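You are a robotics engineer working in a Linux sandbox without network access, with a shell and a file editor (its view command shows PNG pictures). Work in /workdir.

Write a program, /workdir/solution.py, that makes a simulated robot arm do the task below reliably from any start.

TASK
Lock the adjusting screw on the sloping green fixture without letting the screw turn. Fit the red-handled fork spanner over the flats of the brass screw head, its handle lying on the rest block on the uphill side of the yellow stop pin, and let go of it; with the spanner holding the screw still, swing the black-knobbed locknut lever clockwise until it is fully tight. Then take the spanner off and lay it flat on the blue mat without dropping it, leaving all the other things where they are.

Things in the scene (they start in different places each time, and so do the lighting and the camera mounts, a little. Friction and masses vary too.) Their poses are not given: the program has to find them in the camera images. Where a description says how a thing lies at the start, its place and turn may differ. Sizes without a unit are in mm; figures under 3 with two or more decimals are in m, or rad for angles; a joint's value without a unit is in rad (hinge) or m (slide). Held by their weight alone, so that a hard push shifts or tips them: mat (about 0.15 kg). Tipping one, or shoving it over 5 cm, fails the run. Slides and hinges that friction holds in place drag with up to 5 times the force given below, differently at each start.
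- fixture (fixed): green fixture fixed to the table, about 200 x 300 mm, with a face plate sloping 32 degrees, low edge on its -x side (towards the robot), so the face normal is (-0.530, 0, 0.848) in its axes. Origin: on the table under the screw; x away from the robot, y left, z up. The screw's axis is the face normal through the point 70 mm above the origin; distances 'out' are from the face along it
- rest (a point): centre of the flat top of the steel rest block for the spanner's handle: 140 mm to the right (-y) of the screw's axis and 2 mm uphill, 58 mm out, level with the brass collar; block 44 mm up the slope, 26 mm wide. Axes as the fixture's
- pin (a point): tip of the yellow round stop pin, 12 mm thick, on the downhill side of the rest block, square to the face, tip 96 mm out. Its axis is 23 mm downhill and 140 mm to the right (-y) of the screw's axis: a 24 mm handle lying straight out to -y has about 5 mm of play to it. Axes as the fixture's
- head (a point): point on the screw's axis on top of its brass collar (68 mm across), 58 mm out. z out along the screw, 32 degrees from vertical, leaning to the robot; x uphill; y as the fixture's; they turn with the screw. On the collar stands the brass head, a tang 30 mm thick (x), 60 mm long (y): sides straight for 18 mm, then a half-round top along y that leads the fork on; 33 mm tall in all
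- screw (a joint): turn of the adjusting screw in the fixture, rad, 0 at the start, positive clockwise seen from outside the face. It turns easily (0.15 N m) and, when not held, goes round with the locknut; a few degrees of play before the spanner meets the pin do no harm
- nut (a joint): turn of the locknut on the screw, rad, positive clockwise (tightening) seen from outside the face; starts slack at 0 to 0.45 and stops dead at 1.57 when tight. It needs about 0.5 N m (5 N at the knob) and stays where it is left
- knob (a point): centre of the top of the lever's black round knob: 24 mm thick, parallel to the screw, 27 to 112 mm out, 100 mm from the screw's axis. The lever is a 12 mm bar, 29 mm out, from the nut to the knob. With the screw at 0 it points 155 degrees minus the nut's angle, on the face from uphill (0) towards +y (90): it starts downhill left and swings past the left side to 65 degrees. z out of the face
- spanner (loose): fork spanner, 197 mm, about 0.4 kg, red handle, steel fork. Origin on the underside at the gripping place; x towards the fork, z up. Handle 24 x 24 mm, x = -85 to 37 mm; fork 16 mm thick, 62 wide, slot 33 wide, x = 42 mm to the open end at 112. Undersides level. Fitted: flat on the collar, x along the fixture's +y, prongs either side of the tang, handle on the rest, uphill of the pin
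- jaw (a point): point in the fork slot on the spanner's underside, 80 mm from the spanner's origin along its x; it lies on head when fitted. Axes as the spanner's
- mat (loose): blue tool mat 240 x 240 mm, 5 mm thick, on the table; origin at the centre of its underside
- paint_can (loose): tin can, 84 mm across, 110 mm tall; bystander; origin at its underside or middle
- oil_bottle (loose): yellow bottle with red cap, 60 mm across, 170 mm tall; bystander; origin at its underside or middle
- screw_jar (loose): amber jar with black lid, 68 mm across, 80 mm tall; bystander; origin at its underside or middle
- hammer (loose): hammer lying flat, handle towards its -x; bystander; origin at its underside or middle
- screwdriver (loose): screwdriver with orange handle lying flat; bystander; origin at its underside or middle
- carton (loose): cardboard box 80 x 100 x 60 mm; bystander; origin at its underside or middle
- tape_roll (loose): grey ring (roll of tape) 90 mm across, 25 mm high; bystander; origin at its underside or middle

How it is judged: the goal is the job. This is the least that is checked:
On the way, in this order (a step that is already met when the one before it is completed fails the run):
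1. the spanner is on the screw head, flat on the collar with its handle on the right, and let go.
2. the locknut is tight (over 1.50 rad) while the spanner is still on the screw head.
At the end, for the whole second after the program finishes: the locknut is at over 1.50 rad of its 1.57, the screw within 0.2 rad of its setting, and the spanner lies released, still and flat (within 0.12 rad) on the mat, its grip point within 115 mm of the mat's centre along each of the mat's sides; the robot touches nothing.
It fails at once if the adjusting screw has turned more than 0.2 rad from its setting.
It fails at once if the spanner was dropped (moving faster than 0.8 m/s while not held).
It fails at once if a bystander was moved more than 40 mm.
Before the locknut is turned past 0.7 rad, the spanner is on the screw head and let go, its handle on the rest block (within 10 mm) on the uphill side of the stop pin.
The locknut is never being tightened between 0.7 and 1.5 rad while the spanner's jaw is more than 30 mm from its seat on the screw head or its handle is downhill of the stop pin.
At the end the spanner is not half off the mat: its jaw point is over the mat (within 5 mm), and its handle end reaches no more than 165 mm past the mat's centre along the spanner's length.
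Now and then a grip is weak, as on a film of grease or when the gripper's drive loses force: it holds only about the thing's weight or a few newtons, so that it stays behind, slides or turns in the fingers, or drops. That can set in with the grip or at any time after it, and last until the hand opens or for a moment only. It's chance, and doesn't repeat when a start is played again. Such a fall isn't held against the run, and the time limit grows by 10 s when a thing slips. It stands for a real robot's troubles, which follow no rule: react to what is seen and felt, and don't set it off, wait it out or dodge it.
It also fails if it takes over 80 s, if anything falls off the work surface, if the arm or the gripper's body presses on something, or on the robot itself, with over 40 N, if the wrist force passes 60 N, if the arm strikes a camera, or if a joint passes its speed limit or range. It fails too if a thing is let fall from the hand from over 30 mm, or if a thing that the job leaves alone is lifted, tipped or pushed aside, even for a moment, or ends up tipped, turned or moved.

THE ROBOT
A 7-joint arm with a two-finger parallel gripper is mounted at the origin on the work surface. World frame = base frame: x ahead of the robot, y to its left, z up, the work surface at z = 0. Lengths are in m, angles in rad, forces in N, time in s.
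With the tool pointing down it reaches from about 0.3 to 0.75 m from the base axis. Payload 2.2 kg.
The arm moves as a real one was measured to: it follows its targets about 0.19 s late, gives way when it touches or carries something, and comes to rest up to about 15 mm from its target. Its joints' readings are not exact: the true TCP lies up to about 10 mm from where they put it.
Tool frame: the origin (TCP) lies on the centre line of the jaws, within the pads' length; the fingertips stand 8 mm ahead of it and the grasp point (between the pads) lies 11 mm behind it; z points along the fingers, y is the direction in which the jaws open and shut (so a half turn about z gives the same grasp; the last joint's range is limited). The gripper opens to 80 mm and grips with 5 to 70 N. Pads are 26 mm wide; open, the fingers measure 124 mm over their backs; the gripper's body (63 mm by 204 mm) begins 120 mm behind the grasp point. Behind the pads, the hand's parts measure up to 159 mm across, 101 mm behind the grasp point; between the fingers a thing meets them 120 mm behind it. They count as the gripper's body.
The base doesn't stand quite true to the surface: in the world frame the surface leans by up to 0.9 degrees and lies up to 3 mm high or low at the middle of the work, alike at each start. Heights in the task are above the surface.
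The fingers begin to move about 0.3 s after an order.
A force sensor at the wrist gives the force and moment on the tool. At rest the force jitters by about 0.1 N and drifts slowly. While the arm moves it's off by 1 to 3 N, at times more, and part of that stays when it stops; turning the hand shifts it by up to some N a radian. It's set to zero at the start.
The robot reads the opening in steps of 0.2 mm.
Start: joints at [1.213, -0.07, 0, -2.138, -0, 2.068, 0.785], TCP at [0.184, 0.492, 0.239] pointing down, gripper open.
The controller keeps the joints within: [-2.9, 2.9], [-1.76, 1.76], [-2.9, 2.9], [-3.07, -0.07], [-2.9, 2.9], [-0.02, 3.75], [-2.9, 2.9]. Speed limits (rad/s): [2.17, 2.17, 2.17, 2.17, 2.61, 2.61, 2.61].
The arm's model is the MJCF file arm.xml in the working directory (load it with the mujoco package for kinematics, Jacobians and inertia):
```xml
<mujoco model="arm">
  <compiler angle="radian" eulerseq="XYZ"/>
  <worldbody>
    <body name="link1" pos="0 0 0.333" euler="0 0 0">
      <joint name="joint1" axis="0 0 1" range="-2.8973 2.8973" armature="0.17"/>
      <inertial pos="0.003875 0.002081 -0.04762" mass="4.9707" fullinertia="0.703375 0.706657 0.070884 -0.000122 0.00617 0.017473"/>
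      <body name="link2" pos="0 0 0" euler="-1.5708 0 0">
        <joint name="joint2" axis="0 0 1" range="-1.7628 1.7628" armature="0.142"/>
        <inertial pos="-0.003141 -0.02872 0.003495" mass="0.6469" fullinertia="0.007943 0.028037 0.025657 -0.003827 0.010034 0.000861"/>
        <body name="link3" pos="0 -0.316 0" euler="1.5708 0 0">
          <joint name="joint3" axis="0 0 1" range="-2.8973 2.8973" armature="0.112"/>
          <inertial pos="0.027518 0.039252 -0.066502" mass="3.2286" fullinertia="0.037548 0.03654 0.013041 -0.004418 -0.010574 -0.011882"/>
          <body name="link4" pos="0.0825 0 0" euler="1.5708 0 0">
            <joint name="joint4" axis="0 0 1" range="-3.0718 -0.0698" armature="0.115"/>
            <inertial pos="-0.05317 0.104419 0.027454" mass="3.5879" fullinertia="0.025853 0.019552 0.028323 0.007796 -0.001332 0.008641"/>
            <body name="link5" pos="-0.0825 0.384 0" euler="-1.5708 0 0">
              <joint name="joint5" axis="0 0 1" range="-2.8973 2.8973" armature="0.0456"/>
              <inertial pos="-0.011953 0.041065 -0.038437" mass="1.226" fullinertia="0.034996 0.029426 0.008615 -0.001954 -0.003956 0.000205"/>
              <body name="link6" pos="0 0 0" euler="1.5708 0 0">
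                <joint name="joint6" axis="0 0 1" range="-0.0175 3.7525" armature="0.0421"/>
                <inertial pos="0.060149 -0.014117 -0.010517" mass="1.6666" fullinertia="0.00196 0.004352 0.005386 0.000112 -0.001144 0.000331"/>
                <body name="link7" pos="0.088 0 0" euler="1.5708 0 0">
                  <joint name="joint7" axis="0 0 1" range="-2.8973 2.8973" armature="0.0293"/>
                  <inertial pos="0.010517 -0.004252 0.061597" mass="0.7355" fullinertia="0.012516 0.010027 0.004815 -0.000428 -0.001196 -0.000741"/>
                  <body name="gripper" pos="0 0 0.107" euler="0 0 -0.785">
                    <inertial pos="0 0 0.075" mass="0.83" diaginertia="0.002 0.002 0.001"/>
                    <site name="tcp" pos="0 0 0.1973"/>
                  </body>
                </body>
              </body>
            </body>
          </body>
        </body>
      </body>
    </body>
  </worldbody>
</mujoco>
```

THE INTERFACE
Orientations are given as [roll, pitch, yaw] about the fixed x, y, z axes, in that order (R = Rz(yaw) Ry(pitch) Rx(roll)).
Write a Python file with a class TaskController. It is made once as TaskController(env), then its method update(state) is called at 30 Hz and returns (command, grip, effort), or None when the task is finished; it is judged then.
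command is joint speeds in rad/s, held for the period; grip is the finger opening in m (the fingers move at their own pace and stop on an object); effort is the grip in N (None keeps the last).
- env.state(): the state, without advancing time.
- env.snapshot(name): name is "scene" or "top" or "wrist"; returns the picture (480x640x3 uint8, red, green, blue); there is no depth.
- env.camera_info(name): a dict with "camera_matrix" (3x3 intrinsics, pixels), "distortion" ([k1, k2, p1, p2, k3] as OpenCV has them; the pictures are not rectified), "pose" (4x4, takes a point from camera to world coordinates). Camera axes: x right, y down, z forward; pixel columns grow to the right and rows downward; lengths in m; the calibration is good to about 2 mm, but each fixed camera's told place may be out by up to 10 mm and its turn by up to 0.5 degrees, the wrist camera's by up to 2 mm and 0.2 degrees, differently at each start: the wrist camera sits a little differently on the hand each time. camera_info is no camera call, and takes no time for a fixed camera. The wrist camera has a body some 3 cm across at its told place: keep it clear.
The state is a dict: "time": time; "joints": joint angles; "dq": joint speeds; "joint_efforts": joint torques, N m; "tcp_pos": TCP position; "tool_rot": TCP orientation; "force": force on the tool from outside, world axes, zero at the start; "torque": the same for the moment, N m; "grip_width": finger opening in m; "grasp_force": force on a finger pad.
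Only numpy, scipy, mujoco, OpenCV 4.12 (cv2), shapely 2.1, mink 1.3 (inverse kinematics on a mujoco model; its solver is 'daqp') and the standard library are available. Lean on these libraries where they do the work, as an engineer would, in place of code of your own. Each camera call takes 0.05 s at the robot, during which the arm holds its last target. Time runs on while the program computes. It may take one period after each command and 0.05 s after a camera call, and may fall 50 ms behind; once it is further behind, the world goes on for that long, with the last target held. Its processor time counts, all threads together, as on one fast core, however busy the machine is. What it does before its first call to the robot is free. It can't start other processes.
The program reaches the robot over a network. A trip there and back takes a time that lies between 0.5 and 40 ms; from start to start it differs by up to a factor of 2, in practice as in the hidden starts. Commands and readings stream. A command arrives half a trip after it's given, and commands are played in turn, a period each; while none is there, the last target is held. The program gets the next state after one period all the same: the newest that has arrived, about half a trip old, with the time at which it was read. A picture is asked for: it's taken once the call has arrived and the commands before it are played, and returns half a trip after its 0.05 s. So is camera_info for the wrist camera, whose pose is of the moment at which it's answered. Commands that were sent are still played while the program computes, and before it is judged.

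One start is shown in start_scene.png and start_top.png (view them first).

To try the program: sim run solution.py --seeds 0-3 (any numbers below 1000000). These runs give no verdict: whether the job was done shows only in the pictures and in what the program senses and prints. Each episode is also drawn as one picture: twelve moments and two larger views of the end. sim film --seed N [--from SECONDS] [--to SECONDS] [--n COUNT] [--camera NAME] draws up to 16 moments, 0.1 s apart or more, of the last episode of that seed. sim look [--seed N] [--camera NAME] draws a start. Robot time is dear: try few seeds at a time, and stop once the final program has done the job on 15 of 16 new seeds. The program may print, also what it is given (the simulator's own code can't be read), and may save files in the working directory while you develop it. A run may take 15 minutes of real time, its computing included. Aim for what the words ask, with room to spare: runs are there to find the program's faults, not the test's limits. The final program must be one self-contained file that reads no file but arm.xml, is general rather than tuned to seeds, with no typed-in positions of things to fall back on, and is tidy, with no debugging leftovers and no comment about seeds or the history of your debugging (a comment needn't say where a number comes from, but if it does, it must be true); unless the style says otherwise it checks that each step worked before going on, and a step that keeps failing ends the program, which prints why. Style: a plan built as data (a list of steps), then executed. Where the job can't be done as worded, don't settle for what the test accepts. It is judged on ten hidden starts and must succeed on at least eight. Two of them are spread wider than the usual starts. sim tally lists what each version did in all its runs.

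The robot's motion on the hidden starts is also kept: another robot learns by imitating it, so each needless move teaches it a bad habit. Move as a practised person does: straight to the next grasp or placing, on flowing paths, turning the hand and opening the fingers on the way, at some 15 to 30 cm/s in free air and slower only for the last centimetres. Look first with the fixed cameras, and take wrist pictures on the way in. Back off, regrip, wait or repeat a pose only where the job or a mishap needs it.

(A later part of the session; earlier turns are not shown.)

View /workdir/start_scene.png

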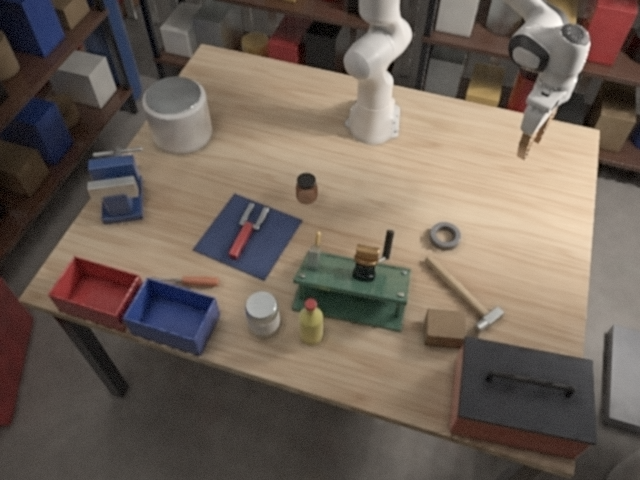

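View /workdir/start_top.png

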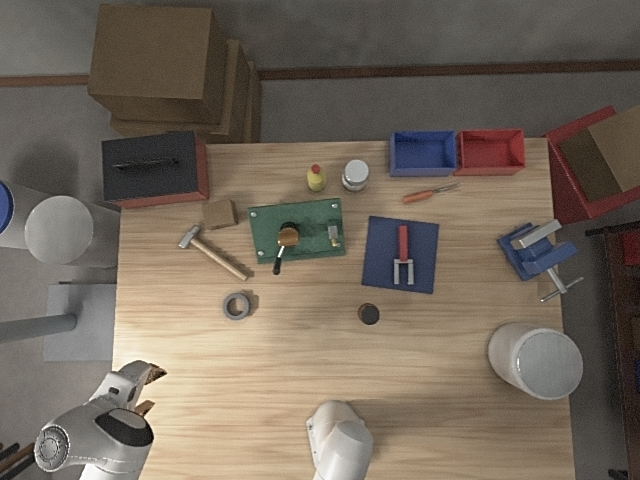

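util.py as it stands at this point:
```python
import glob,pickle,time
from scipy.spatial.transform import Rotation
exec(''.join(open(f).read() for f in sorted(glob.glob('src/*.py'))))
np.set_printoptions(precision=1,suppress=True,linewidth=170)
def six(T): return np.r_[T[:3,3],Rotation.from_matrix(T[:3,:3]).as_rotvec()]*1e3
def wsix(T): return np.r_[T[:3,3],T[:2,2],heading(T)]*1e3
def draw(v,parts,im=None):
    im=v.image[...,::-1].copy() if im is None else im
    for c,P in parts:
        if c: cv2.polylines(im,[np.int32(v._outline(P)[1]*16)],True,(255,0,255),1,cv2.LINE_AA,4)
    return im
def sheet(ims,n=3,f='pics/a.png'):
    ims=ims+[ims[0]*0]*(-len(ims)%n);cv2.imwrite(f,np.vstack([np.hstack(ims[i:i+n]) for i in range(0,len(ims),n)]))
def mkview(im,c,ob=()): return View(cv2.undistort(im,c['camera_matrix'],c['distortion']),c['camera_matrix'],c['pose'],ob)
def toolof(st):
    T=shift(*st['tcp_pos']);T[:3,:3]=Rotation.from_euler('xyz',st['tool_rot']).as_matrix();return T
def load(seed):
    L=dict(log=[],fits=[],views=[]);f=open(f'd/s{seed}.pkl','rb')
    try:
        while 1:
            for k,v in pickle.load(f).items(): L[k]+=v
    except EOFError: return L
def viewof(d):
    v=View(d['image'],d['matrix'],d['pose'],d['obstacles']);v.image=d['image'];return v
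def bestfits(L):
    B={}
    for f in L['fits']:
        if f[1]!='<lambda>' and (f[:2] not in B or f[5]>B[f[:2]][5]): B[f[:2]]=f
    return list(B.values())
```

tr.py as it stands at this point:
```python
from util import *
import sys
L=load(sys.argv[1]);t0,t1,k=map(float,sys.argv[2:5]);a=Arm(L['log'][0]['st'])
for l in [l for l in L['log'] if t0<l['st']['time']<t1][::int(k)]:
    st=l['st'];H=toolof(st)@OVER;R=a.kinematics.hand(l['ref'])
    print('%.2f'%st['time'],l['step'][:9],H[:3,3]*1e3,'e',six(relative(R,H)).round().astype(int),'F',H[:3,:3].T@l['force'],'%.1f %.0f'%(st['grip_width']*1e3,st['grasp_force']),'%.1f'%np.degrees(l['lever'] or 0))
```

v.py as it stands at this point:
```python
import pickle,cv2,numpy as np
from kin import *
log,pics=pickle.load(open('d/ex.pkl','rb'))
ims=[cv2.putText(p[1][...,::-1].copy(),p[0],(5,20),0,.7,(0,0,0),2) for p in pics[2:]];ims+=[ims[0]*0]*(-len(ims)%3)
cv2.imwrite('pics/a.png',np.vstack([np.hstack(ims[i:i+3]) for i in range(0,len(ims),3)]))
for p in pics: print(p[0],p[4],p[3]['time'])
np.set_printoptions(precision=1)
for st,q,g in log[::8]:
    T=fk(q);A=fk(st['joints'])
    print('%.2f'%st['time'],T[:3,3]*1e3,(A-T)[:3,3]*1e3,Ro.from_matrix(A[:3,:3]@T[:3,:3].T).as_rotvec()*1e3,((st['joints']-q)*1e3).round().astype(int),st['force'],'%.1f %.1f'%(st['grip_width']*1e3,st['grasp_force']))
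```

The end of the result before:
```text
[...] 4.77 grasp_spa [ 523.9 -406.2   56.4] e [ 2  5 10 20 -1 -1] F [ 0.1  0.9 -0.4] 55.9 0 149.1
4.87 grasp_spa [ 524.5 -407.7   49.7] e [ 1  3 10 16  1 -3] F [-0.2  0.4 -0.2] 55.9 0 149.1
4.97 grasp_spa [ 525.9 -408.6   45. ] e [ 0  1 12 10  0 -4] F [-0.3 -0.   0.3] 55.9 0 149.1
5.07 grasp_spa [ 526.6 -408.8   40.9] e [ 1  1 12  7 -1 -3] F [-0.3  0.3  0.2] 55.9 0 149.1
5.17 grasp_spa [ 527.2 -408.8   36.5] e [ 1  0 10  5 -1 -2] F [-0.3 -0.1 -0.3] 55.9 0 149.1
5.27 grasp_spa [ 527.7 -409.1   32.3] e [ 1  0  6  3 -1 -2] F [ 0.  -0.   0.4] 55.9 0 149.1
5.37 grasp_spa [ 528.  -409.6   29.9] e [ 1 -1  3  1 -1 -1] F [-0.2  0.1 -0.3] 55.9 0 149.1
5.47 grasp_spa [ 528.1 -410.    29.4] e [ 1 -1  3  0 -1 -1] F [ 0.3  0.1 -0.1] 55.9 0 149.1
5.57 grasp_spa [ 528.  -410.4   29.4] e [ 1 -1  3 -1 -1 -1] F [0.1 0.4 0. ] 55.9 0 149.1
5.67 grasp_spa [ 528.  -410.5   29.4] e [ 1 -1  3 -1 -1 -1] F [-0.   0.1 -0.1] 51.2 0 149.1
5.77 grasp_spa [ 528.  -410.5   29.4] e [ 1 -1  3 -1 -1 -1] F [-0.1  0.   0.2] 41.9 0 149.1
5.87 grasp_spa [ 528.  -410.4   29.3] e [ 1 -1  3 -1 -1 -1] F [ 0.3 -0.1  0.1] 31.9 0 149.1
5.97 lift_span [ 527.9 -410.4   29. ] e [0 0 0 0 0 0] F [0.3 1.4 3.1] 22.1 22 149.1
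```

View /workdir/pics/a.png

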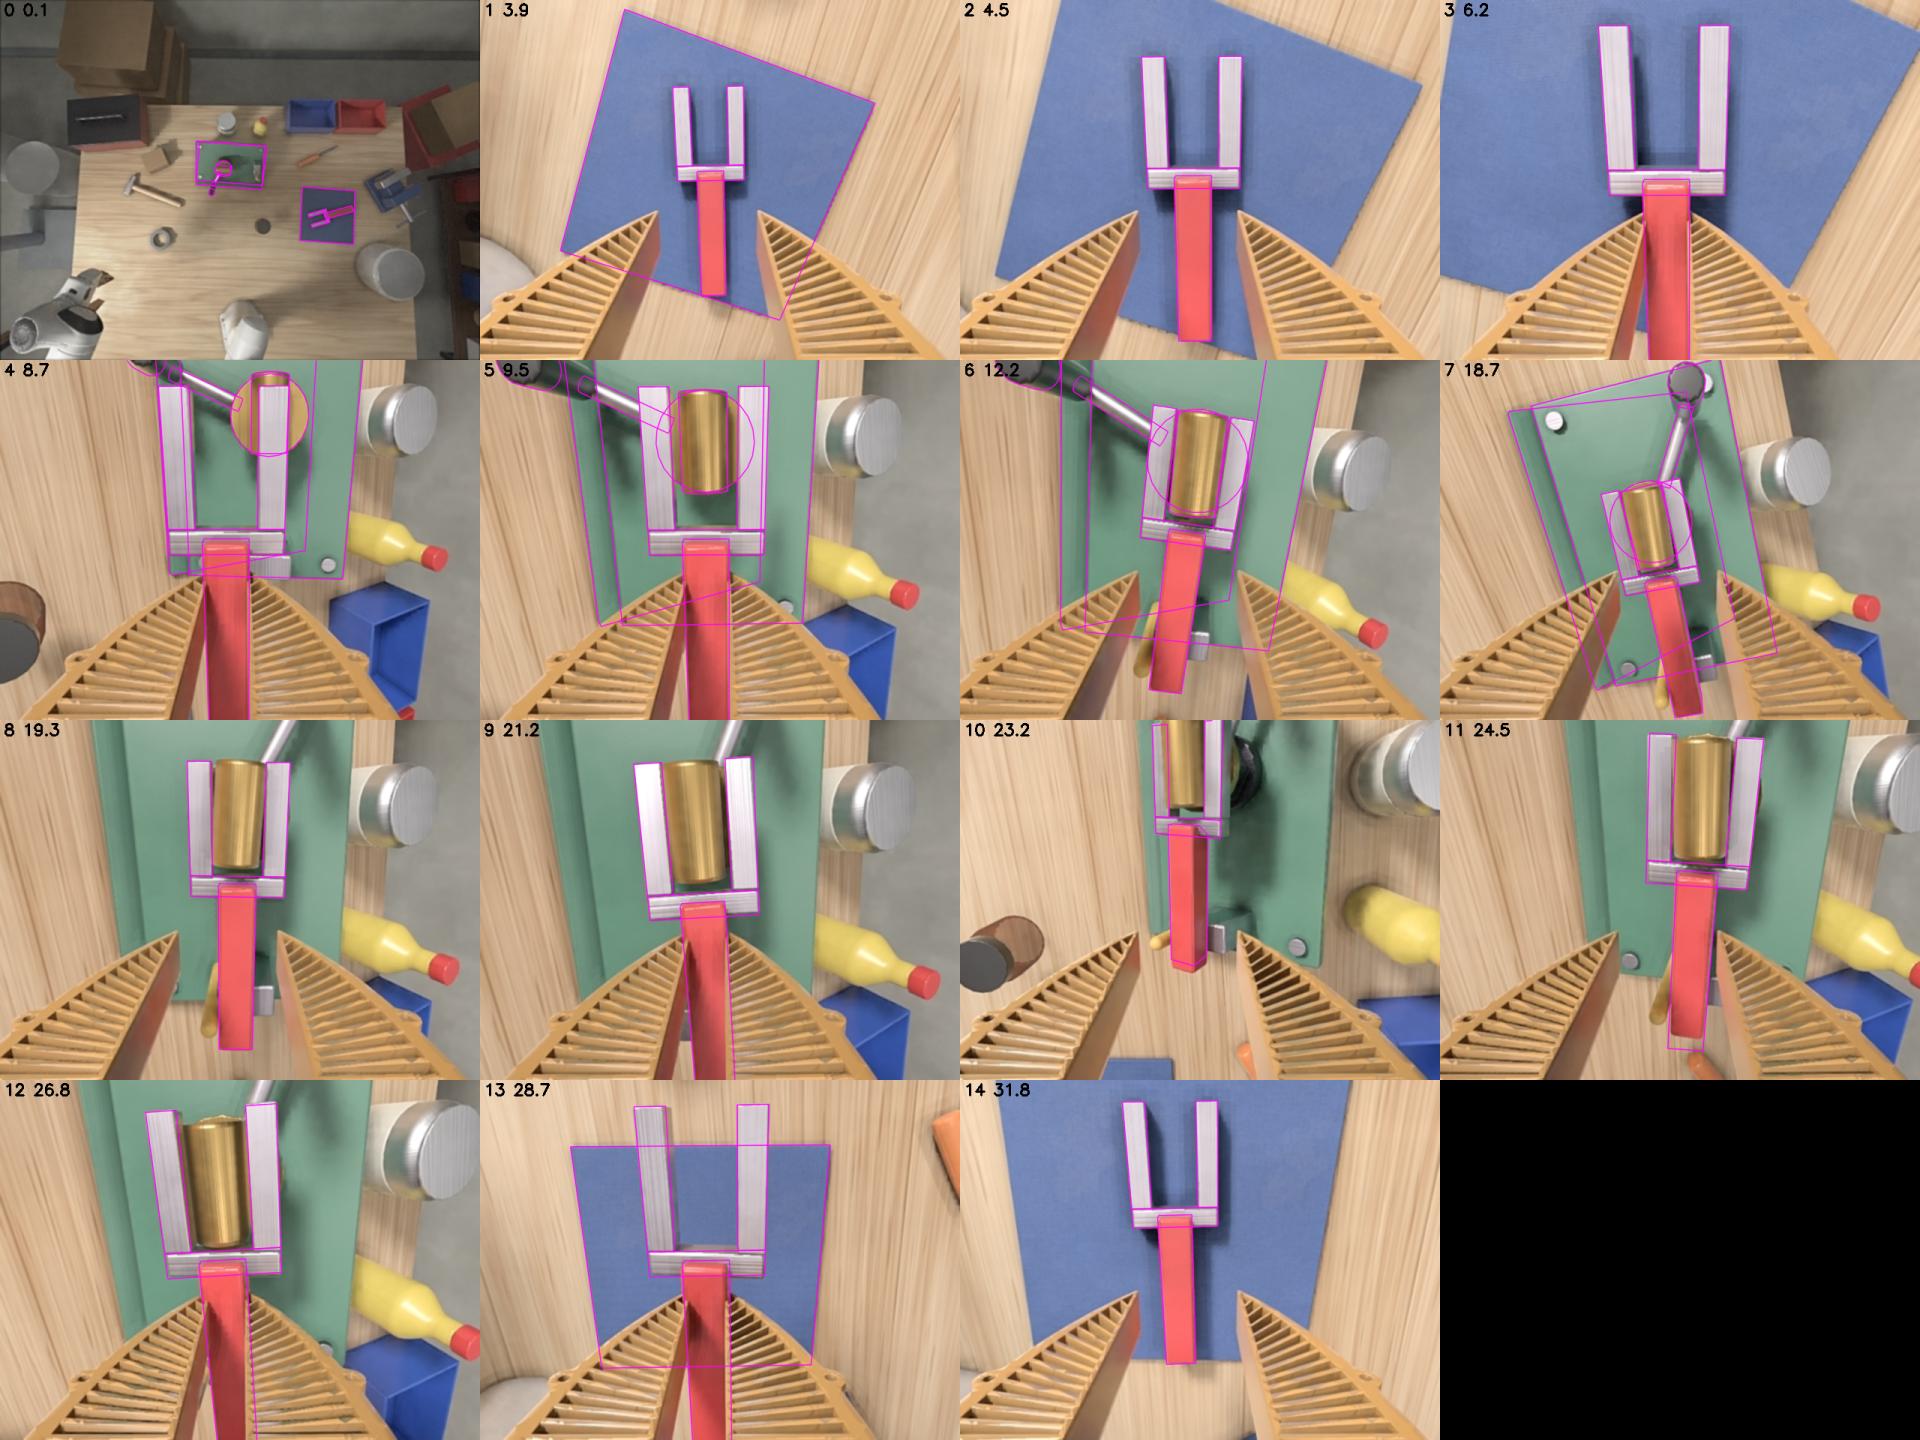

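```bash
cd /workdir; cat > id4.py <<'E'
from util import *
import sys
np.set_printoptions(precision=4);k=Kinematics();R=[]
for s in sys.argv[1:]:
    l=load(s)['log'];t=np.array([x['st']['time'] for x in l]);Q=np.array([x['st']['joints'] for x in l]);V=np.array([x['st']['dq'] for x in l]);C=np.array([x['target'] for x in l])
    T=np.array([k.jacobian(x['st']['joints']).T@x['force'] for x in l]);T=cv2.blur(T,(1,5));A=cv2.blur(np.gradient(V,t,axis=0),(1,3));R.append((t,Q,V,C,T,A))
for j in range(7):
    r=[]
    for lag in np.arange(.15,.36,.01):
        X=np.vstack([np.c_[np.sign(V[:,j]),-T[:,j],t*0+1,np.interp(t-lag,t,C[:,j])-Q[:,j]][(abs(V[:,j])>.02)&(abs(A[:,j])<.6)] for t,Q,V,C,T,A in R]);w=np.linalg.lstsq(X[:,:-1],X[:,-1])[0];r.append(((X[:,:-1]@w-X[:,-1]).std().round(4),lag.round(2),w,1/w[1]))
    print(j,len(X),*min(r,key=lambda a:a[0]))
E
python id4.py 1 2 3 4 5 6 7 8; python tr.py 8 14 18 4
```

```text
0 2575 0.0071 0.23 [ 0.0118  0.0016 -0.0018] 614.3193194685336
1 2552 0.0111 0.32 [ 0.0139  0.0017 -0.012 ] 592.4994317869566
2 2762 0.0092 0.24 [0.006  0.0027 0.0048] 374.5847002951085
3 2782 0.0121 0.32 [ 0.0142  0.0038 -0.0029] 264.39918855630003
4 2764 0.0086 0.23 [ 0.0291  0.0123 -0.002 ] 81.52529259200902
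5 2812 0.011 0.25 [ 0.0143  0.0072 -0.0017] 138.49153879353756
6 2595 0.0119 0.24 [ 0.0261 -0.      0.0017] -6.588122883467697e+17
14.03 tighten_n [441.8 193.6  92.2] e [ 0  2  0  0  0 20] F [-0.6 -0.8 -0.7] 21.1 50 149.7
14.16 tighten_n [441.8 193.6  92.2] e [-1  9  0  0  1 95] F [-0.2  0.8 -0.2] 21.1 50 149.7
14.29 tighten_n [442.5 195.5  92.9] e [ -3  19   0   0   1 174] F [ 0.3  1.5 -3. ] 21.1 50 148.5
14.43 tighten_n [445.8 203.2  95.3] e [ -4  22   0   2   2 206] F [-0.7  5.2  3.4] 21.1 50 143.4
14.56 tighten_n [448.9 209.   97.7] e [ -5  26   0   7   6 214] F [ 1.   4.7 -2.5] 21.1 50 139.3
14.69 tighten_n [455.1 218.8 102.1] e [ -5  26  -1   7   6 212] F [0.2 6.3 0.3] 21.1 50 132.1
14.82 tighten_n [462.2 227.2 107.1] e [ -5  26  -1   7   7 209] F [ 2.5  5.7 -1.1] 21.1 50 125.0
14.96 tighten_n [470.3 234.9 112.6] e [ -5  25  -1   7   6 205] F [1.7 6.3 0.3] 21.1 50 117.7
15.09 tighten_n [479.1 241.  118.5] e [ -5  24  -1   6   7 203] F [ 2.4  6.1 -0.4] 21.1 50 110.5
15.22 tighten_n [488.6 245.9 124.7] e [ -5  24  -1   6   7 199] F [ 2.1  7.2 -0.8] 21.1 50 103.3
15.36 tighten_n [498.4 249.3 131. ] e [ -5  23  -2   6   6 197] F [ 3.2  7.4 -0.3] 21.1 50 96.1
15.49 tighten_n [508.4 251.3 137.4] e [ -5  23  -2   6   7 193] F [ 2.2  6.7 -0.1] 21.1 50 89.0
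15.62 tighten_n [518.8 251.6 143.9] e [ -5  20  -2   5  10 170] F [ 3.7  7.  -0.2] 21.1 50 81.8
15.76 tighten_n [529.2 250.5 150.2] e [ -4  15  -3   5   8 126] F [ 4.1  8.4 -0.1] 21.1 50 74.6
15.89 tighten_n [537.4 248.6 155.2] e [-4 12 -3  5  6 96] F [4.5 8.7 0.3] 21.1 50 68.8
16.02 tighten_n [543.5 246.6 158.9] e [-3 11 -3  5  5 88] F [ 3.6  9.3 -0.7] 21.1 50 64.4
16.16 tighten_n [548.7 244.5 162.1] e [-3 11 -3  5  5 90] F [ 3.5  9.4 -1.8] 21.1 50 60.6
16.29 tighten_n [553.  242.2 164.5] e [-4 12 -3  6  5 94] F [ 2.1 14.   6. ] 21.1 50 57.4
16.43 tighten_n [553.3 242.  164.5] e [ -5  18  -3  11   7 113] F [-3.8 19.3  8.5] 21.1 50 57.2
16.56 tighten_n [553.2 241.7 164.4] e [  0   0   0   5   1 -45] F [-6.6 20.9 10. ] 21.1 50 57.2
16.69 tighten_n [552.6 242.1 164. ] e [  0   1   0   5   2 -40] F [-3.1  8.3  5.6] 21.1 50 57.2
16.82 tighten_n [552.3 242.2 163.9] e [  0   1   0   6   2 -38] F [-2.9  5.4  5.2] 21.1 50 57.2
16.96 tighten_n [552.3 242.2 163.9] e [  0   1   0   6   2 -38] F [-3.   5.3  5.4] 21.1 50 57.2
17.09 return_to [553.  241.3 164.2] e [ -1   0   0   4   3 -39] F [1.  0.8 0.1] 28.9 0 57.2
17.23 return_to [556.3 239.4 166.6] e [  0  -5  -5  -1   0 -36] F [ 0.3 -0.3  0.1] 41.7 0 57.2
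17.36 return_to [556.5 239.9 167.6] e [  1  -5 -21  -3  -3   0] F [ 0.5 -0.3 -0.9] 53.9 0 57.2
17.49 return_to [551.6 242.8 172. ] e [  4  -1 -35  -2  -7  26] F [-0.5  0.  -1.3] 55.9 0 57.2
17.62 return_to [542.1 244.9 186. ] e [ 17   6 -35   1  -8 -18] F [ 0.6  0.7 -0.6] 55.9 0 57.2
17.76 return_to [530.4 240.  204.5] e [ 34  11 -24   0  -5 -91] F [2.3 0.7 0.5] 55.9 0 57.2
17.89 return_to [519.3 222.1 216.1] e [  41   10  -15    0    1 -136] F [1.2 2.6 0.9] 55.9 0 57.2
```

```bash
cd /workdir; cat > id5.py <<'E'
from util import *
from multiprocessing import Pool
np.set_printoptions(precision=4);k=Kinematics();m=k.configuration.model;d=mujoco.MjData(m);h=1/120;tt=np.arange(.3,24,h);D=[]
for s in (2,3,4,5,6,7,8):
    l=load(s)['log'];t=np.array([x['st']['time'] for x in l]);G=[]
    for x in l: d.qpos[:]=x['st']['joints'];mujoco.mj_forward(m,d);G.append(d.qfrc_bias.copy())
    I=lambda t,A:np.array([np.interp(tt,t,a) for a in np.array(A).T]).T
    tc=np.r_[t[1:],t[-1]+1/30];C=np.array([x['target'] for x in l]);C0=np.vstack([C[:1],C[:-1]])
    D.append([I(t,[x['st']['joints'] for x in l]),I(np.c_[tc-1/30+1e-4,tc].ravel(),np.stack([C0,C],1).reshape(-1,7)),I(t,[k.jacobian(x['st']['joints']).T@UP*-4*(x['in_hand'] is not None) for x in l]),I(t,G),I(t,[[x['step']!='tighten_nut' and np.linalg.norm(x['force']+4*UP*(x['in_hand'] is not None))<2.5]*7 for x in l]),I(t,[x['ref'] for x in l])])
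D=np.array(D)
def fitj(j):
    Q,C,T,G,W,_=D[...,j].transpose(1,2,0);G=G-G.mean();r=np.random.default_rng(j)
    mu=np.array([.06,12,1,.02,0,.005,0,0]);sd=np.array([.03,4,.3,.008,.008,.004,.0005,.003])
    for g in range(30):
        P=mu+sd*r.normal(size=(120,8));P[:,:4]=abs(P[:,:4]);dl,w,z,f,b,c,bg,sf=P.T[:,:,None];q=Q[0]+0*w;v=0*q;E=0*q;n=(dl[:,0]/h);n0=n.astype(int);fr=(n-n0)[:,None]
        for i in range(len(tt)):
            u=C[np.maximum(i-n0,0)]*(1-fr)+C[np.maximum(i-n0-1,0)]*fr+b+c*T[i]+bg*G[i]
            E+=W[i]*abs(q-Q[i]);F=h*w*w*(f+sf*np.exp(-abs(v)/.03));v=v+h*w*w*(u-q);v=(v-np.clip(v,-F,F))/(1+2*z*w*h);q=q+h*v
        cost=E.mean(1)/len(tt);e=P[np.argsort(cost)[:18]];mu=e.mean(0);sd=.5*sd+.6*e.std(0)
    return np.r_[mu,cost.min()]
if __name__=='__main__':
    with Pool(4) as p: R=np.array(p.map(fitj,range(7)))
    print(R);np.save('d/plant.npy',R)
E
time OPENBLAS_NUM_THREADS=1 python id5.py
```

```text
[[ 0.0931 18.252   0.8182  0.0142  0.0024  0.0161  0.0027 -0.0056  0.0038]
 [ 0.1162 13.4378  1.1757  0.0132  0.0116  0.0035 -0.      0.0031  0.0045]
 [ 0.0886 18.7195  1.2122  0.0025 -0.007   0.0094 -0.001   0.0097  0.0043]
 [ 0.133  17.4536  1.3434  0.0152 -0.0022  0.0023  0.0007 -0.0087  0.0054]
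 [ 0.074  15.6688  1.0102  0.0302  0.0032 -0.0003  0.003   0.002   0.0032]
 [ 0.1058 24.5536  1.3564  0.0158 -0.0003 -0.0006 -0.0058  0.0085  0.0054]
 [ 0.0794 15.182   0.9552  0.0291 -0.0024  0.0318  0.0004  0.0034  0.005 ]]

real	0m9.209s
user	0m29.498s
sys	0m0.176s
```

```bash
cd /workdir; cat > plot.py <<'E'
from util import *
import sys
l=load(sys.argv[1])['log'];t=np.array([x['st']['time'] for x in l]);Q=np.array([x['st']['joints'] for x in l]);V=np.array([x['st']['dq'] for x in l]);R=np.array([x['ref'] for x in l]);S=np.array([x['sag'] for x in l])
im=np.full((1400,1900,3),255,np.uint8)
for j in range(7):
    y0=100+200*j;cv2.line(im,(0,y0),(1900,y0),(180,)*3)
    for y,c in (((np.interp(t-.22,t,R[:,j])-Q[:,j])*3000,(0,0,255)),(S[:,j]*3000,(255,0,0)),(V[:,j]*100,(0,160,0))): cv2.polylines(im,[np.int32(np.c_[t*68,y0-y.clip(-99,99)])],False,c,1,cv2.LINE_AA)
for s in range(0,28,2): cv2.putText(im,str(s),(s*68,15),0,.5,(0,0,0));cv2.line(im,(s*68,0),(s*68,1400),(220,)*3)
cv2.imwrite('pics/a.png',im)
E
python plot.py 7
```

View /workdir/pics/a.png

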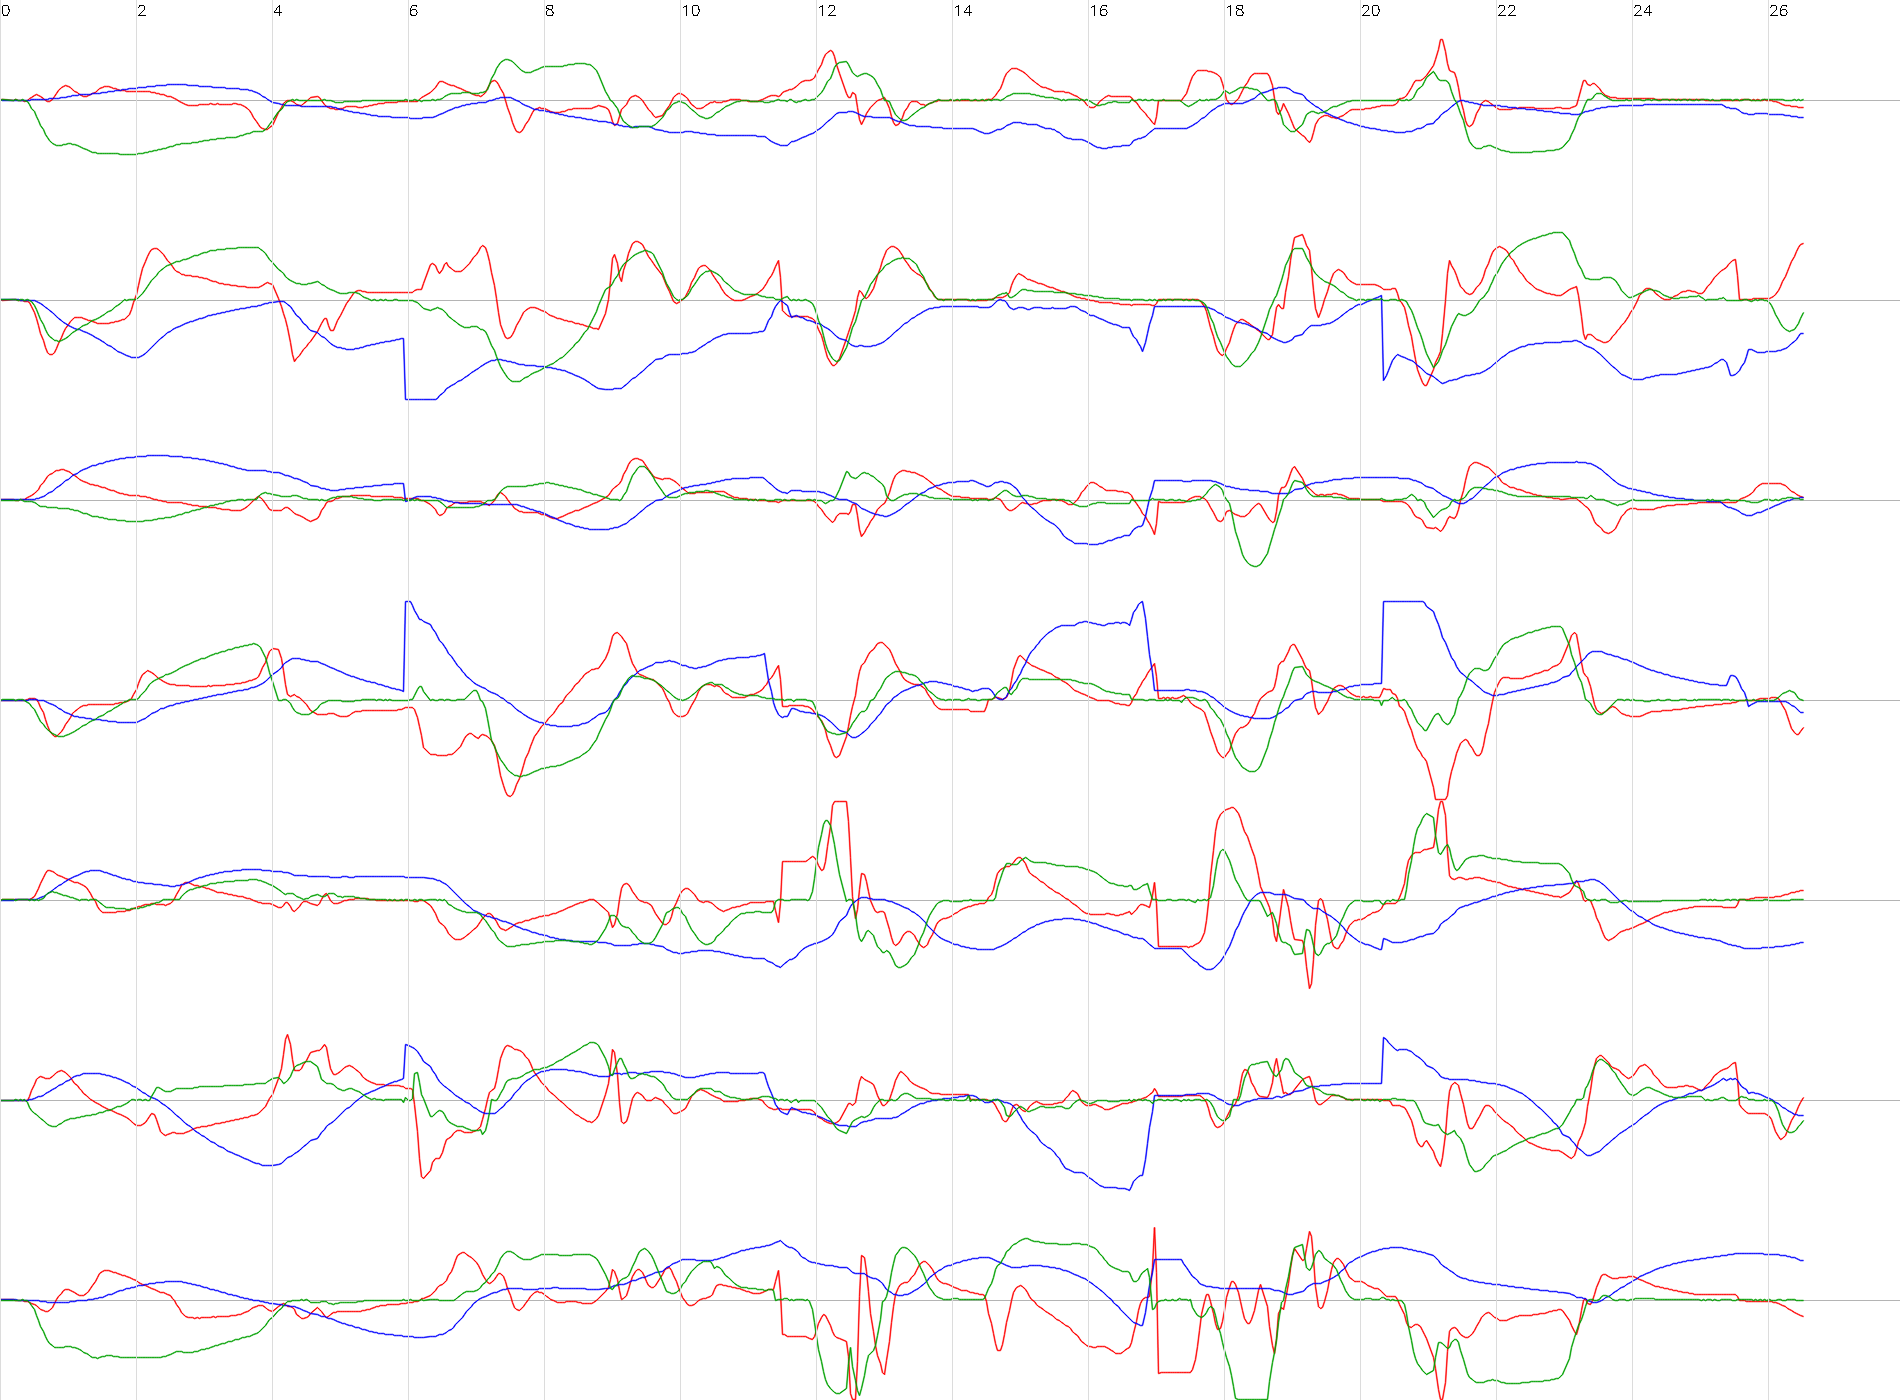

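```bash
cd /workdir; cat > id6.py <<'E'
from util import *
import sys
np.set_printoptions(precision=3);k=Kinematics();X=[];Y=[];W=[]
for s in sys.argv[1:]:
    l=load(s)['log'];t=np.array([x['st']['time'] for x in l]);Q=np.array([x['st']['joints'] for x in l]);V=np.array([x['st']['dq'] for x in l]);C=np.array([x['target'] for x in l])
    held=np.array([x['in_hand'] is not None for x in l]);T=np.array([k.jacobian(x['st']['joints']).T@UP*4 for x in l])*held[:,None];A=cv2.blur(np.gradient(V,t,axis=0),(1,3))
    W.append(np.array([x['step']!='tighten_nut' and np.linalg.norm(x['force']+4*UP*h)<2.5 for x,h in zip(l,held)]))
    Y.append(np.array([np.interp(t-.22,t,c) for c in C.T]).T-Q);X.append(np.stack([V,A,T],1))
X,Y,W=map(np.concatenate,(X,Y,W));V,A,T=X.transpose(1,0,2)
print('joint | v1..v7 | sign acc load const | rms full, own only')
for j in range(7):
    m=W&(abs(V[:,j])>.02);D=np.c_[V,np.sign(V[:,j]),A[:,j],T[:,j],V[:,0]*0+1][m];w=np.linalg.lstsq(D,Y[m,j])[0]
    D2=D[:,[j,7,8,9,10]];w2=np.linalg.lstsq(D2,Y[m,j])[0]
    print(j+1,w[:7],w[7:],'%.4f %.4f'%((D@w-Y[m,j]).std(),(D2@w2-Y[m,j]).std()))
E
python id6.py 1 2 3 4 5 6 7 8; ls src; sim tally | tail -8
```

```bash
cd /workdir; cat src/4_job.py src/5_plan.py | sed -n '150,520p'
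```

```text
joint | v1..v7 | sign acc load const | rms full, own only
1 [ 0.014 -0.005 -0.028  0.004  0.004  0.004  0.   ] [ 0.011 -0.002 -0.    -0.001] 0.0061 0.0087
2 [ 0.     0.09   0.005  0.029 -0.002  0.001  0.   ] [ 0.011 -0.     0.005 -0.009] 0.0089 0.0100
3 [-0.023  0.008  0.008 -0.009  0.004 -0.005  0.001] [ 0.009 -0.003  0.004  0.002] 0.0057 0.0099
4 [-0.001  0.064 -0.001  0.039  0.003 -0.009  0.001] [ 0.012 -0.004  0.004 -0.004] 0.0065 0.0128
5 [-0.007 -0.    -0.009 -0.003  0.017  0.002 -0.004] [ 0.029 -0.003  0.01  -0.002] 0.0077 0.0085
6 [ 0.     0.037  0.007 -0.066 -0.001 -0.014  0.001] [ 0.02  -0.003  0.003 -0.002] 0.0089 0.0114
7 [-0.009 -0.009 -0.011  0.014 -0.013 -0.003  0.027] [ 0.023 -0.003  0.     0.001] 0.0104 0.0121
0_head.py
1_vision.py
2_find.py
3_arm.py
4_job.py
5_plan.py
version 1, cap.py: 8 runs, on seeds 0-7; peak wrist force 0 N, highest fall 0 mm, largest shift of a thing to be left alone 0 mm
version 2, explore.py: 1 runs, on seeds 1; peak wrist force 19 N, highest fall 0 mm, largest shift of a thing to be left alone 0 mm
version 3, dev.py: 1 runs, on seeds 1; peak wrist force 14 N, highest fall 0 mm, largest shift of a thing to be left alone 0 mm
version 4, dev.py: 4 runs, on seeds 2-5; peak wrist force 44 N, highest fall 0 mm, largest shift of a thing to be left alone 0 mm
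version 5, dev.py: 4 runs, on seeds 5-8; peak wrist force 25 N, highest fall 6 mm, largest shift of a thing to be left alone 0 mm
The program as it stands hasn't run.
```

```text
    def knob_grip(self, lever, height=0.0, lean=None):
        lean = self.knob_lean if lean is None else lean
        return self.fixture @ FACE @ turn(z=lever) @ shift(z=height) @ KNOB_GRIP @ turn(y=-lean)

    def holding_at(self, spanner, height=0.0):
        """The hand's frame that holds the spanner at a height over the given frame."""
        return spanner @ shift(z=height) @ np.linalg.inv(self.in_hand)

    # Moves

    def until(self, condition, timeout=8.0, easing_to=None):
        """Follow the route until the condition holds; returns whether it did in time.

        With easing_to, the hand gives way until that is the force on it.
        """
        end = self.time + timeout
        while not condition():
            if self.time > end:
                return False
            if easing_to is not None:
                self.arm.push(3 * PERIOD * np.clip(self.force - easing_to, -10, 10))
            yield self.arm.command()
            if self.in_hand is not None and self.width < EMPTY_WIDTH:
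                self.in_hand = None
                raise Mishap("the spanner slipped out of the fingers")
        return True

    def fly(self, condition):
        """Follow the route through what should be free air until the condition holds."""
        free = self.force
        yield from self.until(lambda: condition() or np.linalg.norm(self.force - free) > 25)
        if not condition():
            self.arm.stop()
            raise Mishap("the hand is held up on its way")

    def come_within(self, distance, frame):
        yield from self.fly(lambda: self.distance(frame) < distance or self.arm.route_done)

    def close_on(self, thing, effort):
        """Finish the route and grip. The order goes out early, as the fingers are slow to start."""
        free = self.force

        def blocked():
            return (self.force - free) @ self.arm.hand[:3, 2] > 7

        yield from self.until(lambda: self.arm.route_done or blocked())
        if blocked():
            self.arm.stop()
            raise Mishap(f"the fingers met something on the way to the {thing}")
        self.opening, self.effort = 0.0, effort
        yield from self.until(lambda: self.width < HOLDING_WIDTHS[1] and self.arm.state["grasp_force"] > 15, 1.2)
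        self.arm.stop()
        if not HOLDING_WIDTHS[0] < self.width < HOLDING_WIDTHS[1]:
            raise Mishap(f"the fingers didn't close on the {thing}")

    def set_down(self, place):
        """Lower the spanner until it bears on something. If that is the place, let go and return True."""
        free = self.force
        for height, speed in ((0.012, CLOSING_IN), (0.005, 2 * TOUCH), (-0.012, TOUCH)):
            self.arm.go(self.holding_at(place, height), speed)
        bears = yield from self.until(lambda: (self.force - free) @ place[:3, 2] > 4.5, 5.0)
        self.arm.stop()
        if not bears or relative(place, self.spanner)[2, 3] > 0.007:
            return False
        yield from self.let_go(easing_to=free + SPANNER_WEIGHT * UP)
        return True

    def let_go(self, easing_to=None):
        self.in_hand, self.opening = None, OPEN
        if not (yield from self.until(lambda: self.width > 0.026, 2.0, easing_to)):
            raise Mishap("the fingers don't open")

    def swing_to_stop(self, free):
        """Take the gripped knob round until the load rises well over the drag and the lever stands still."""
        for angle in np.arange(self.lever - 0.1, LEVER_TIGHT - 0.6, -0.1):
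            self.arm.go(self.knob_grip(angle), 0.09 if angle > LEVER_TIGHT else 0.05)
        face = self.fixture @ FACE
        recent = deque(maxlen=7)
        drag, end = 0.0, self.time + 9
        while self.time < end and self.width > EMPTY_WIDTH:
            yield self.arm.command()
            x, y = relative(face, self.arm.hand)[:2, 3]
            # Fingers that are forced apart leave the knob behind the hand.
            before, self.lever = self.lever, np.arctan2(y, x) + max(self.width - 0.024, 0) / 2 / KNOB_RADIUS
            outward, backward = (face @ turn(z=self.lever))[:3, :2].T
            force = self.force - free
            load = force @ backward
            # Turn the push with the lever, and give way to whatever force is across it.
            self.arm.push(load * (self.lever - before) * outward + 1.5 * PERIOD * (force - load * backward))
            recent.append((self.lever, load))
            angles, loads = np.transpose(recent)
            if self.lever > LEVER_TIGHT + 0.08:
                drag = np.median(loads)
            elif load > drag + 6 and np.ptp(angles) < 0.02:
                return
            if np.linalg.norm(force) > 45:
                return

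    # Steps

    def survey(self):
        yield self.arm.command()
        view = self.look("top")
        fits = {"fixture": find_fixture(view), "mat": find_mat(view), "spanner": find_spanner(view)}
        missing = [name for name, fit in fits.items() if fit is None]
        if missing:
            raise Mishap("can't find the " + " or the ".join(missing))
        self.fixture, self.mat, self.spanner = (fit.frame for fit in fits.values())
        self.lever, = fits["fixture"].angles

    def reach_for_spanner(self):
        self.opening = OPEN
        self.overtwist = twist(self.spanner) - np.clip(twist(self.spanner), -EASY_TWIST, EASY_TWIST)
        height = 0.07 if self.seen_close else 0.15
        self.arm.travel(self.spanner_grip(height), TRAVEL, 0.02, then=[self.spanner_grip()])
        self.arm.go(self.spanner_grip(0.045), APPROACH)
        if not self.seen_close:
            yield from self.come_within(0.16, self.spanner)
            view, from_top = self.look("wrist"), self.mat
            self.see_mat(view)
            self.fixture = shift(*self.mat[:3, 3] - from_top[:3, 3]) @ self.fixture
            self.seen_close = True
            self.see_spanner(view, self.mat @ relative(from_top, self.spanner))
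            self.arm.correct(self.spanner_grip(0.03), APPROACH)

    def grasp_spanner(self):
        self.arm.go(self.spanner_grip(), CLOSING_IN)
        yield from self.come_within(0.055, self.spanner_grip())
        self.see_spanner(self.look("wrist"), self.spanner)
        self.arm.correct(self.spanner_grip(), CLOSING_IN)
        yield from self.close_on("spanner", SPANNER_EFFORT)
        seen = relative(self.arm.hand, self.spanner)
        self.in_hand = shift(seen[0, 3], 0, seen[2, 3]) @ turn(y=pitch(seen))
        self.taken_from = self.spanner

    def lift_spanner(self, height):
        start, gripped = self.arm.hand, self.in_hand
        outward = self.taken_from[:3, 2]
        self.arm.push(SPANNER_WEIGHT * UP)
        self.arm.go(shift(*0.025 * outward) @ start, 0.1)
        self.arm.go(shift(*height * outward) @ start, APPROACH)
        yield from self.fly(lambda: self.distance(start) > 0.02)
        self.see_grip(self.look("wrist"))
        slip = relative(gripped, self.in_hand)
        if np.linalg.norm(slip[[0, 2], 3]) > 0.007 or abs(pitch(slip)) > 0.12:
            raise Mishap("the spanner slides in the fingers")

    def line_up(self, spread):
        """Aim the route at the point over the seat where the spanner just clears the pin and the head."""
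        view = self.look("wrist")
        self.see_grip(view)
        if abs(pitch(self.in_hand)) > MOST_PITCH:
            raise Mishap("the spanner has turned in the fingers")
        self.see_fixture(view, spread)
        self.arm.correct(self.holding_at(self.seat, 0.044), CLOSING_IN)

    def carry_to_screw(self):
        self.arm.travel(self.holding_at(self.seat, 0.125), TRAVEL, 0.05, then=[self.holding_at(self.seat)])
        self.arm.go(self.holding_at(self.seat, 0.055), 0.12)
        yield from self.come_within(0.035, self.holding_at(self.seat, 0.105))
        self.line_up(FIRST_SIGHT)

    def fit_spanner(self):
        for _ in range(3):
            yield from self.come_within(0.016, self.arm.goal.hand)
            self.line_up(SEEN_BEFORE)
            if (yield from self.set_down(self.seat)):
                return
            self.arm.go(self.holding_at(self.seat, 0.065), 0.1)
        raise Mishap("the spanner doesn't go down on the collar")

    def reach_for_knob(self):
        start = self.arm.hand
        self.arm.go(self.off_face(start, max(0.0, 0.06 - relative(self.seat, start)[2, 3])), APPROACH)
        sweep = np.linspace(self.lever, LEVER_TIGHT - 0.3, 4)
        self.knob_lean = min((0.0, 0.15, 0.3), key=lambda lean: self.arm.kinematics.posture(
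            self.arm.goal.joints, [self.knob_grip(angle, lean=lean) for angle in sweep])[0])
        self.arm.travel(self.knob_grip(self.lever, 0.06), TRAVEL, 0.025, then=map(self.knob_grip, sweep))
        yield from self.fly(lambda: relative(self.seat, self.arm.hand)[2, 3] > 0.055)
        self.see_fitted()
        self.arm.correct(self.knob_grip(self.lever, 0.06), APPROACH)

    def tighten_nut(self):
        self.arm.go(self.knob_grip(self.lever), 0.1)
        yield from self.come_within(0.045, self.knob_grip(self.lever))
        free = self.force
        yield from self.close_on("knob", KNOB_EFFORT)
        unloaded = self.arm.sag.copy()
        yield from self.swing_to_stop(free)
        self.arm.stop()
        self.arm.adapting = False
        for sag in np.linspace(self.arm.sag, unloaded, 6):
            self.arm.sag = sag
            yield self.arm.command()
        yield from self.let_go()
        self.arm.adapting = True

    def return_to_spanner(self):
        self.overtwist = 0.0
        self.arm.go(self.off_face(self.arm.hand, 0.055), APPROACH)
        self.arm.travel(self.spanner_grip(0.085), TRAVEL, 0.02, then=[self.spanner_grip()])
        self.arm.go(self.spanner_grip(0.04), APPROACH)
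        yield from self.come_within(0.06, self.spanner_grip(0.07))
        self.see_fitted()
        screw = SLOT_PLAY - heading(relative(self.seat, self.spanner))
        if self.lever + screw > LEVER_TIGHT + 0.05:
            raise Mishap("the locknut isn't tight")
        self.arm.correct(self.spanner_grip(0.03), APPROACH)

    def lay_on_mat(self):
        yaw = np.arctan2(-self.spanner[0, 1], self.spanner[1, 1])

        def place():
            return self.mat @ turn(z=yaw - heading(self.mat)) @ shift(-SPANNER_MIDDLE, 0, MAT_TOP)

        def droop():
            """By how much the spanner has turned in the fingers beyond what leaning the hand takes up."""
            return pitch(self.in_hand) - np.clip(pitch(self.in_hand), -MOST_PITCH, MOST_PITCH)

        def hand(height, share=1.0):
            """The hand's frame with the spanner's lower end at this height and this share of the droop left."""
            end = SPANNER_ENDS[int(droop() > 0)]
            spanner = place() @ shift(end, 0, height) @ turn(y=share * droop()) @ shift(-end)
            return self.holding_at(spanner) @ turn(y=(1 - share) * droop())

        self.arm.travel(hand(0.13), TRAVEL, 0.05, then=[hand(0.0)])
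        self.arm.go(hand(0.03), APPROACH)
        yield from self.come_within(0.16, hand(0.0))
        view = self.look("wrist")
        self.see_grip(view)
        self.see_mat(view, spanner_model(self.spanner))
        if droop():
            # Stand it on its lower end, and let it turn back in a light grip on the way down.
            self.arm.coast()
            self.arm.go(hand(0.0), CLOSING_IN)
            yield from self.fly(lambda: self.arm.route_done)
            self.effort = LIGHT_EFFORT
            for share in np.linspace(1, 0, 6)[1:]:
                self.arm.go(hand(0.0, share), CLOSING_IN)
            self.in_hand = turn(y=-droop()) @ self.in_hand
            yield from self.fly(lambda: self.arm.route_done)
            yield from self.let_go()
        else:
            self.arm.correct(hand(0.03), APPROACH)
            yield from self.come_within(0.06, hand(0.0))
            if not (yield from self.set_down(place())):
                raise Mishap("the spanner doesn't go down on the mat")

    def withdraw(self):
        self.arm.go(shift(z=max(0.0, 0.08 - self.distance(self.spanner))) @ self.arm.hand, APPROACH)
        yield from self.fly(lambda: self.arm.route_done)
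        self.see_spanner(self.look("wrist"), self.spanner)
        if not self.is_put_away():
            raise Mishap("the spanner doesn't lie flat on the mat")

    # Recoveries

    def look_down_on(self, place):
        """Rise clear of everything, and look for the spanner around a place."""
        level = shift(*place[:2, 3], 0.24) @ turn(z=heading(self.arm.hand)) @ shift(-0.04)
        self.arm.go(self.arm.goal.hand @ shift(z=np.clip(0.2 - self.arm.goal.hand[2, 3], 0, 0.07)), APPROACH)
        self.arm.travel(level, TRAVEL, 0.02, then=[])
        yield from self.until(lambda: self.arm.route_done and abs(self.arm.state["dq"]).max() < 0.1)
        return find_fallen_spanner(self.look("wrist"), [self.mat, self.seat, self.fixture @ FACE])

    def regain_spanner(self):
        """Put the spanner down if it is still held, and find where it lies."""
        self.arm.coast()
        self.arm.adapting = True
        just_taken = self.taken_from is not None and np.linalg.norm(
            relative(self.taken_from, self.arm.hand)[:2, 3]) < 0.025
        try:
            if self.in_hand is not None and just_taken:
                self.arm.go(self.holding_at(self.taken_from, 0.03), APPROACH)
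                yield from self.set_down(self.taken_from)
            if self.in_hand is not None:
                self.arm.go(self.arm.goal.hand @ shift(z=0.05), APPROACH)
                yield from self.lay_on_mat()
        except Mishap:
            if self.in_hand is not None:
                raise
            self.arm.coast()
        yield from self.let_go()
        fit = yield from self.look_down_on(self.spanner)
        if fit is None:
            handle = find_handle(self.look("top"))
            if handle is None:
                self.arm.travel(self.home, TRAVEL, 0.02, then=[])
                yield from self.fly(lambda: self.arm.route_done)
                handle = find_handle(self.look("top"))
            if handle is not None:
                fit = yield from self.look_down_on(handle)
        if fit is None:
            raise Mishap("can't find the spanner")
        self.spanner = fit.frame


# ---------------------------------------------------------------------------------------------
# The plan
# ---------------------------------------------------------------------------------------------

# After a mishap in a step, the spanner is found again and the plan goes on at the step named by
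# resume, or at the one named by shortcut if that step's test says so.
Step = namedtuple("Step", "name action resume")

FITTING = [(Job.is_fitted, "reach for the knob"), (None, "reach for the spanner")]
CLEARING = [(Job.is_put_away, "withdraw"), (None, "reach for the spanner again")]

PLAN = [
    Step("survey the table", Job.survey, None),
    Step("reach for the spanner", Job.reach_for_spanner, FITTING),
    Step("grasp the spanner", Job.grasp_spanner, FITTING),
    Step("lift the spanner", partial(Job.lift_spanner, height=0.11), FITTING),
    Step("carry it to the screw", Job.carry_to_screw, FITTING),
    Step("fit it and let go", Job.fit_spanner, FITTING),
    Step("reach for the knob", Job.reach_for_knob, FITTING),
    Step("tighten the locknut", Job.tighten_nut, FITTING),
    Step("return to the spanner", Job.return_to_spanner, FITTING),
    Step("reach for the spanner again", lambda job: iter(()) if job.arm.route else job.reach_for_spanner(), CLEARING),
    Step("grasp the spanner again", Job.grasp_spanner, CLEARING),
    Step("take it off", partial(Job.lift_spanner, height=0.07), CLEARING),
    Step("lay it on the mat", Job.lay_on_mat, CLEARING),
    Step("withdraw", Job.withdraw, CLEARING),
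]
TRIES = 3


def execute(plan, job):
    """Run the steps in turn, yielding their commands."""
    names = [step.name for step in plan]
    failures = Counter()
    index, recovering = 0, False
    while index < len(plan):
        step = plan[index]
        try:
            if recovering:
                yield from job.regain_spanner()
                index = names.index(next(name for test, name in step.resume if test is None or test(job)))
                recovering = False
            else:
                yield from step.action(job)
                index += 1
        except Mishap as mishap:
            failures[step.name] += 1
            print(f"{job.time:.1f} s, '{step.name}': {mishap}")
            if failures[step.name] > TRIES:
                print(f"Giving up: '{step.name}' keeps failing.")
                job.arm.coast()
                while not job.arm.route_done:
                    yield job.arm.command()
                return
            recovering = step.resume is not None
    print("Done: the locknut is tight and the spanner lies on the mat.")


class TaskController:
    def __init__(self, env):
        self.job = Job(env)
        self.commands = execute(PLAN, self.job)

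    def update(self, state):
        self.job.sense(state)
        command = next(self.commands, None)
        return None if command is None else (command, self.job.opening, self.job.effort)
```

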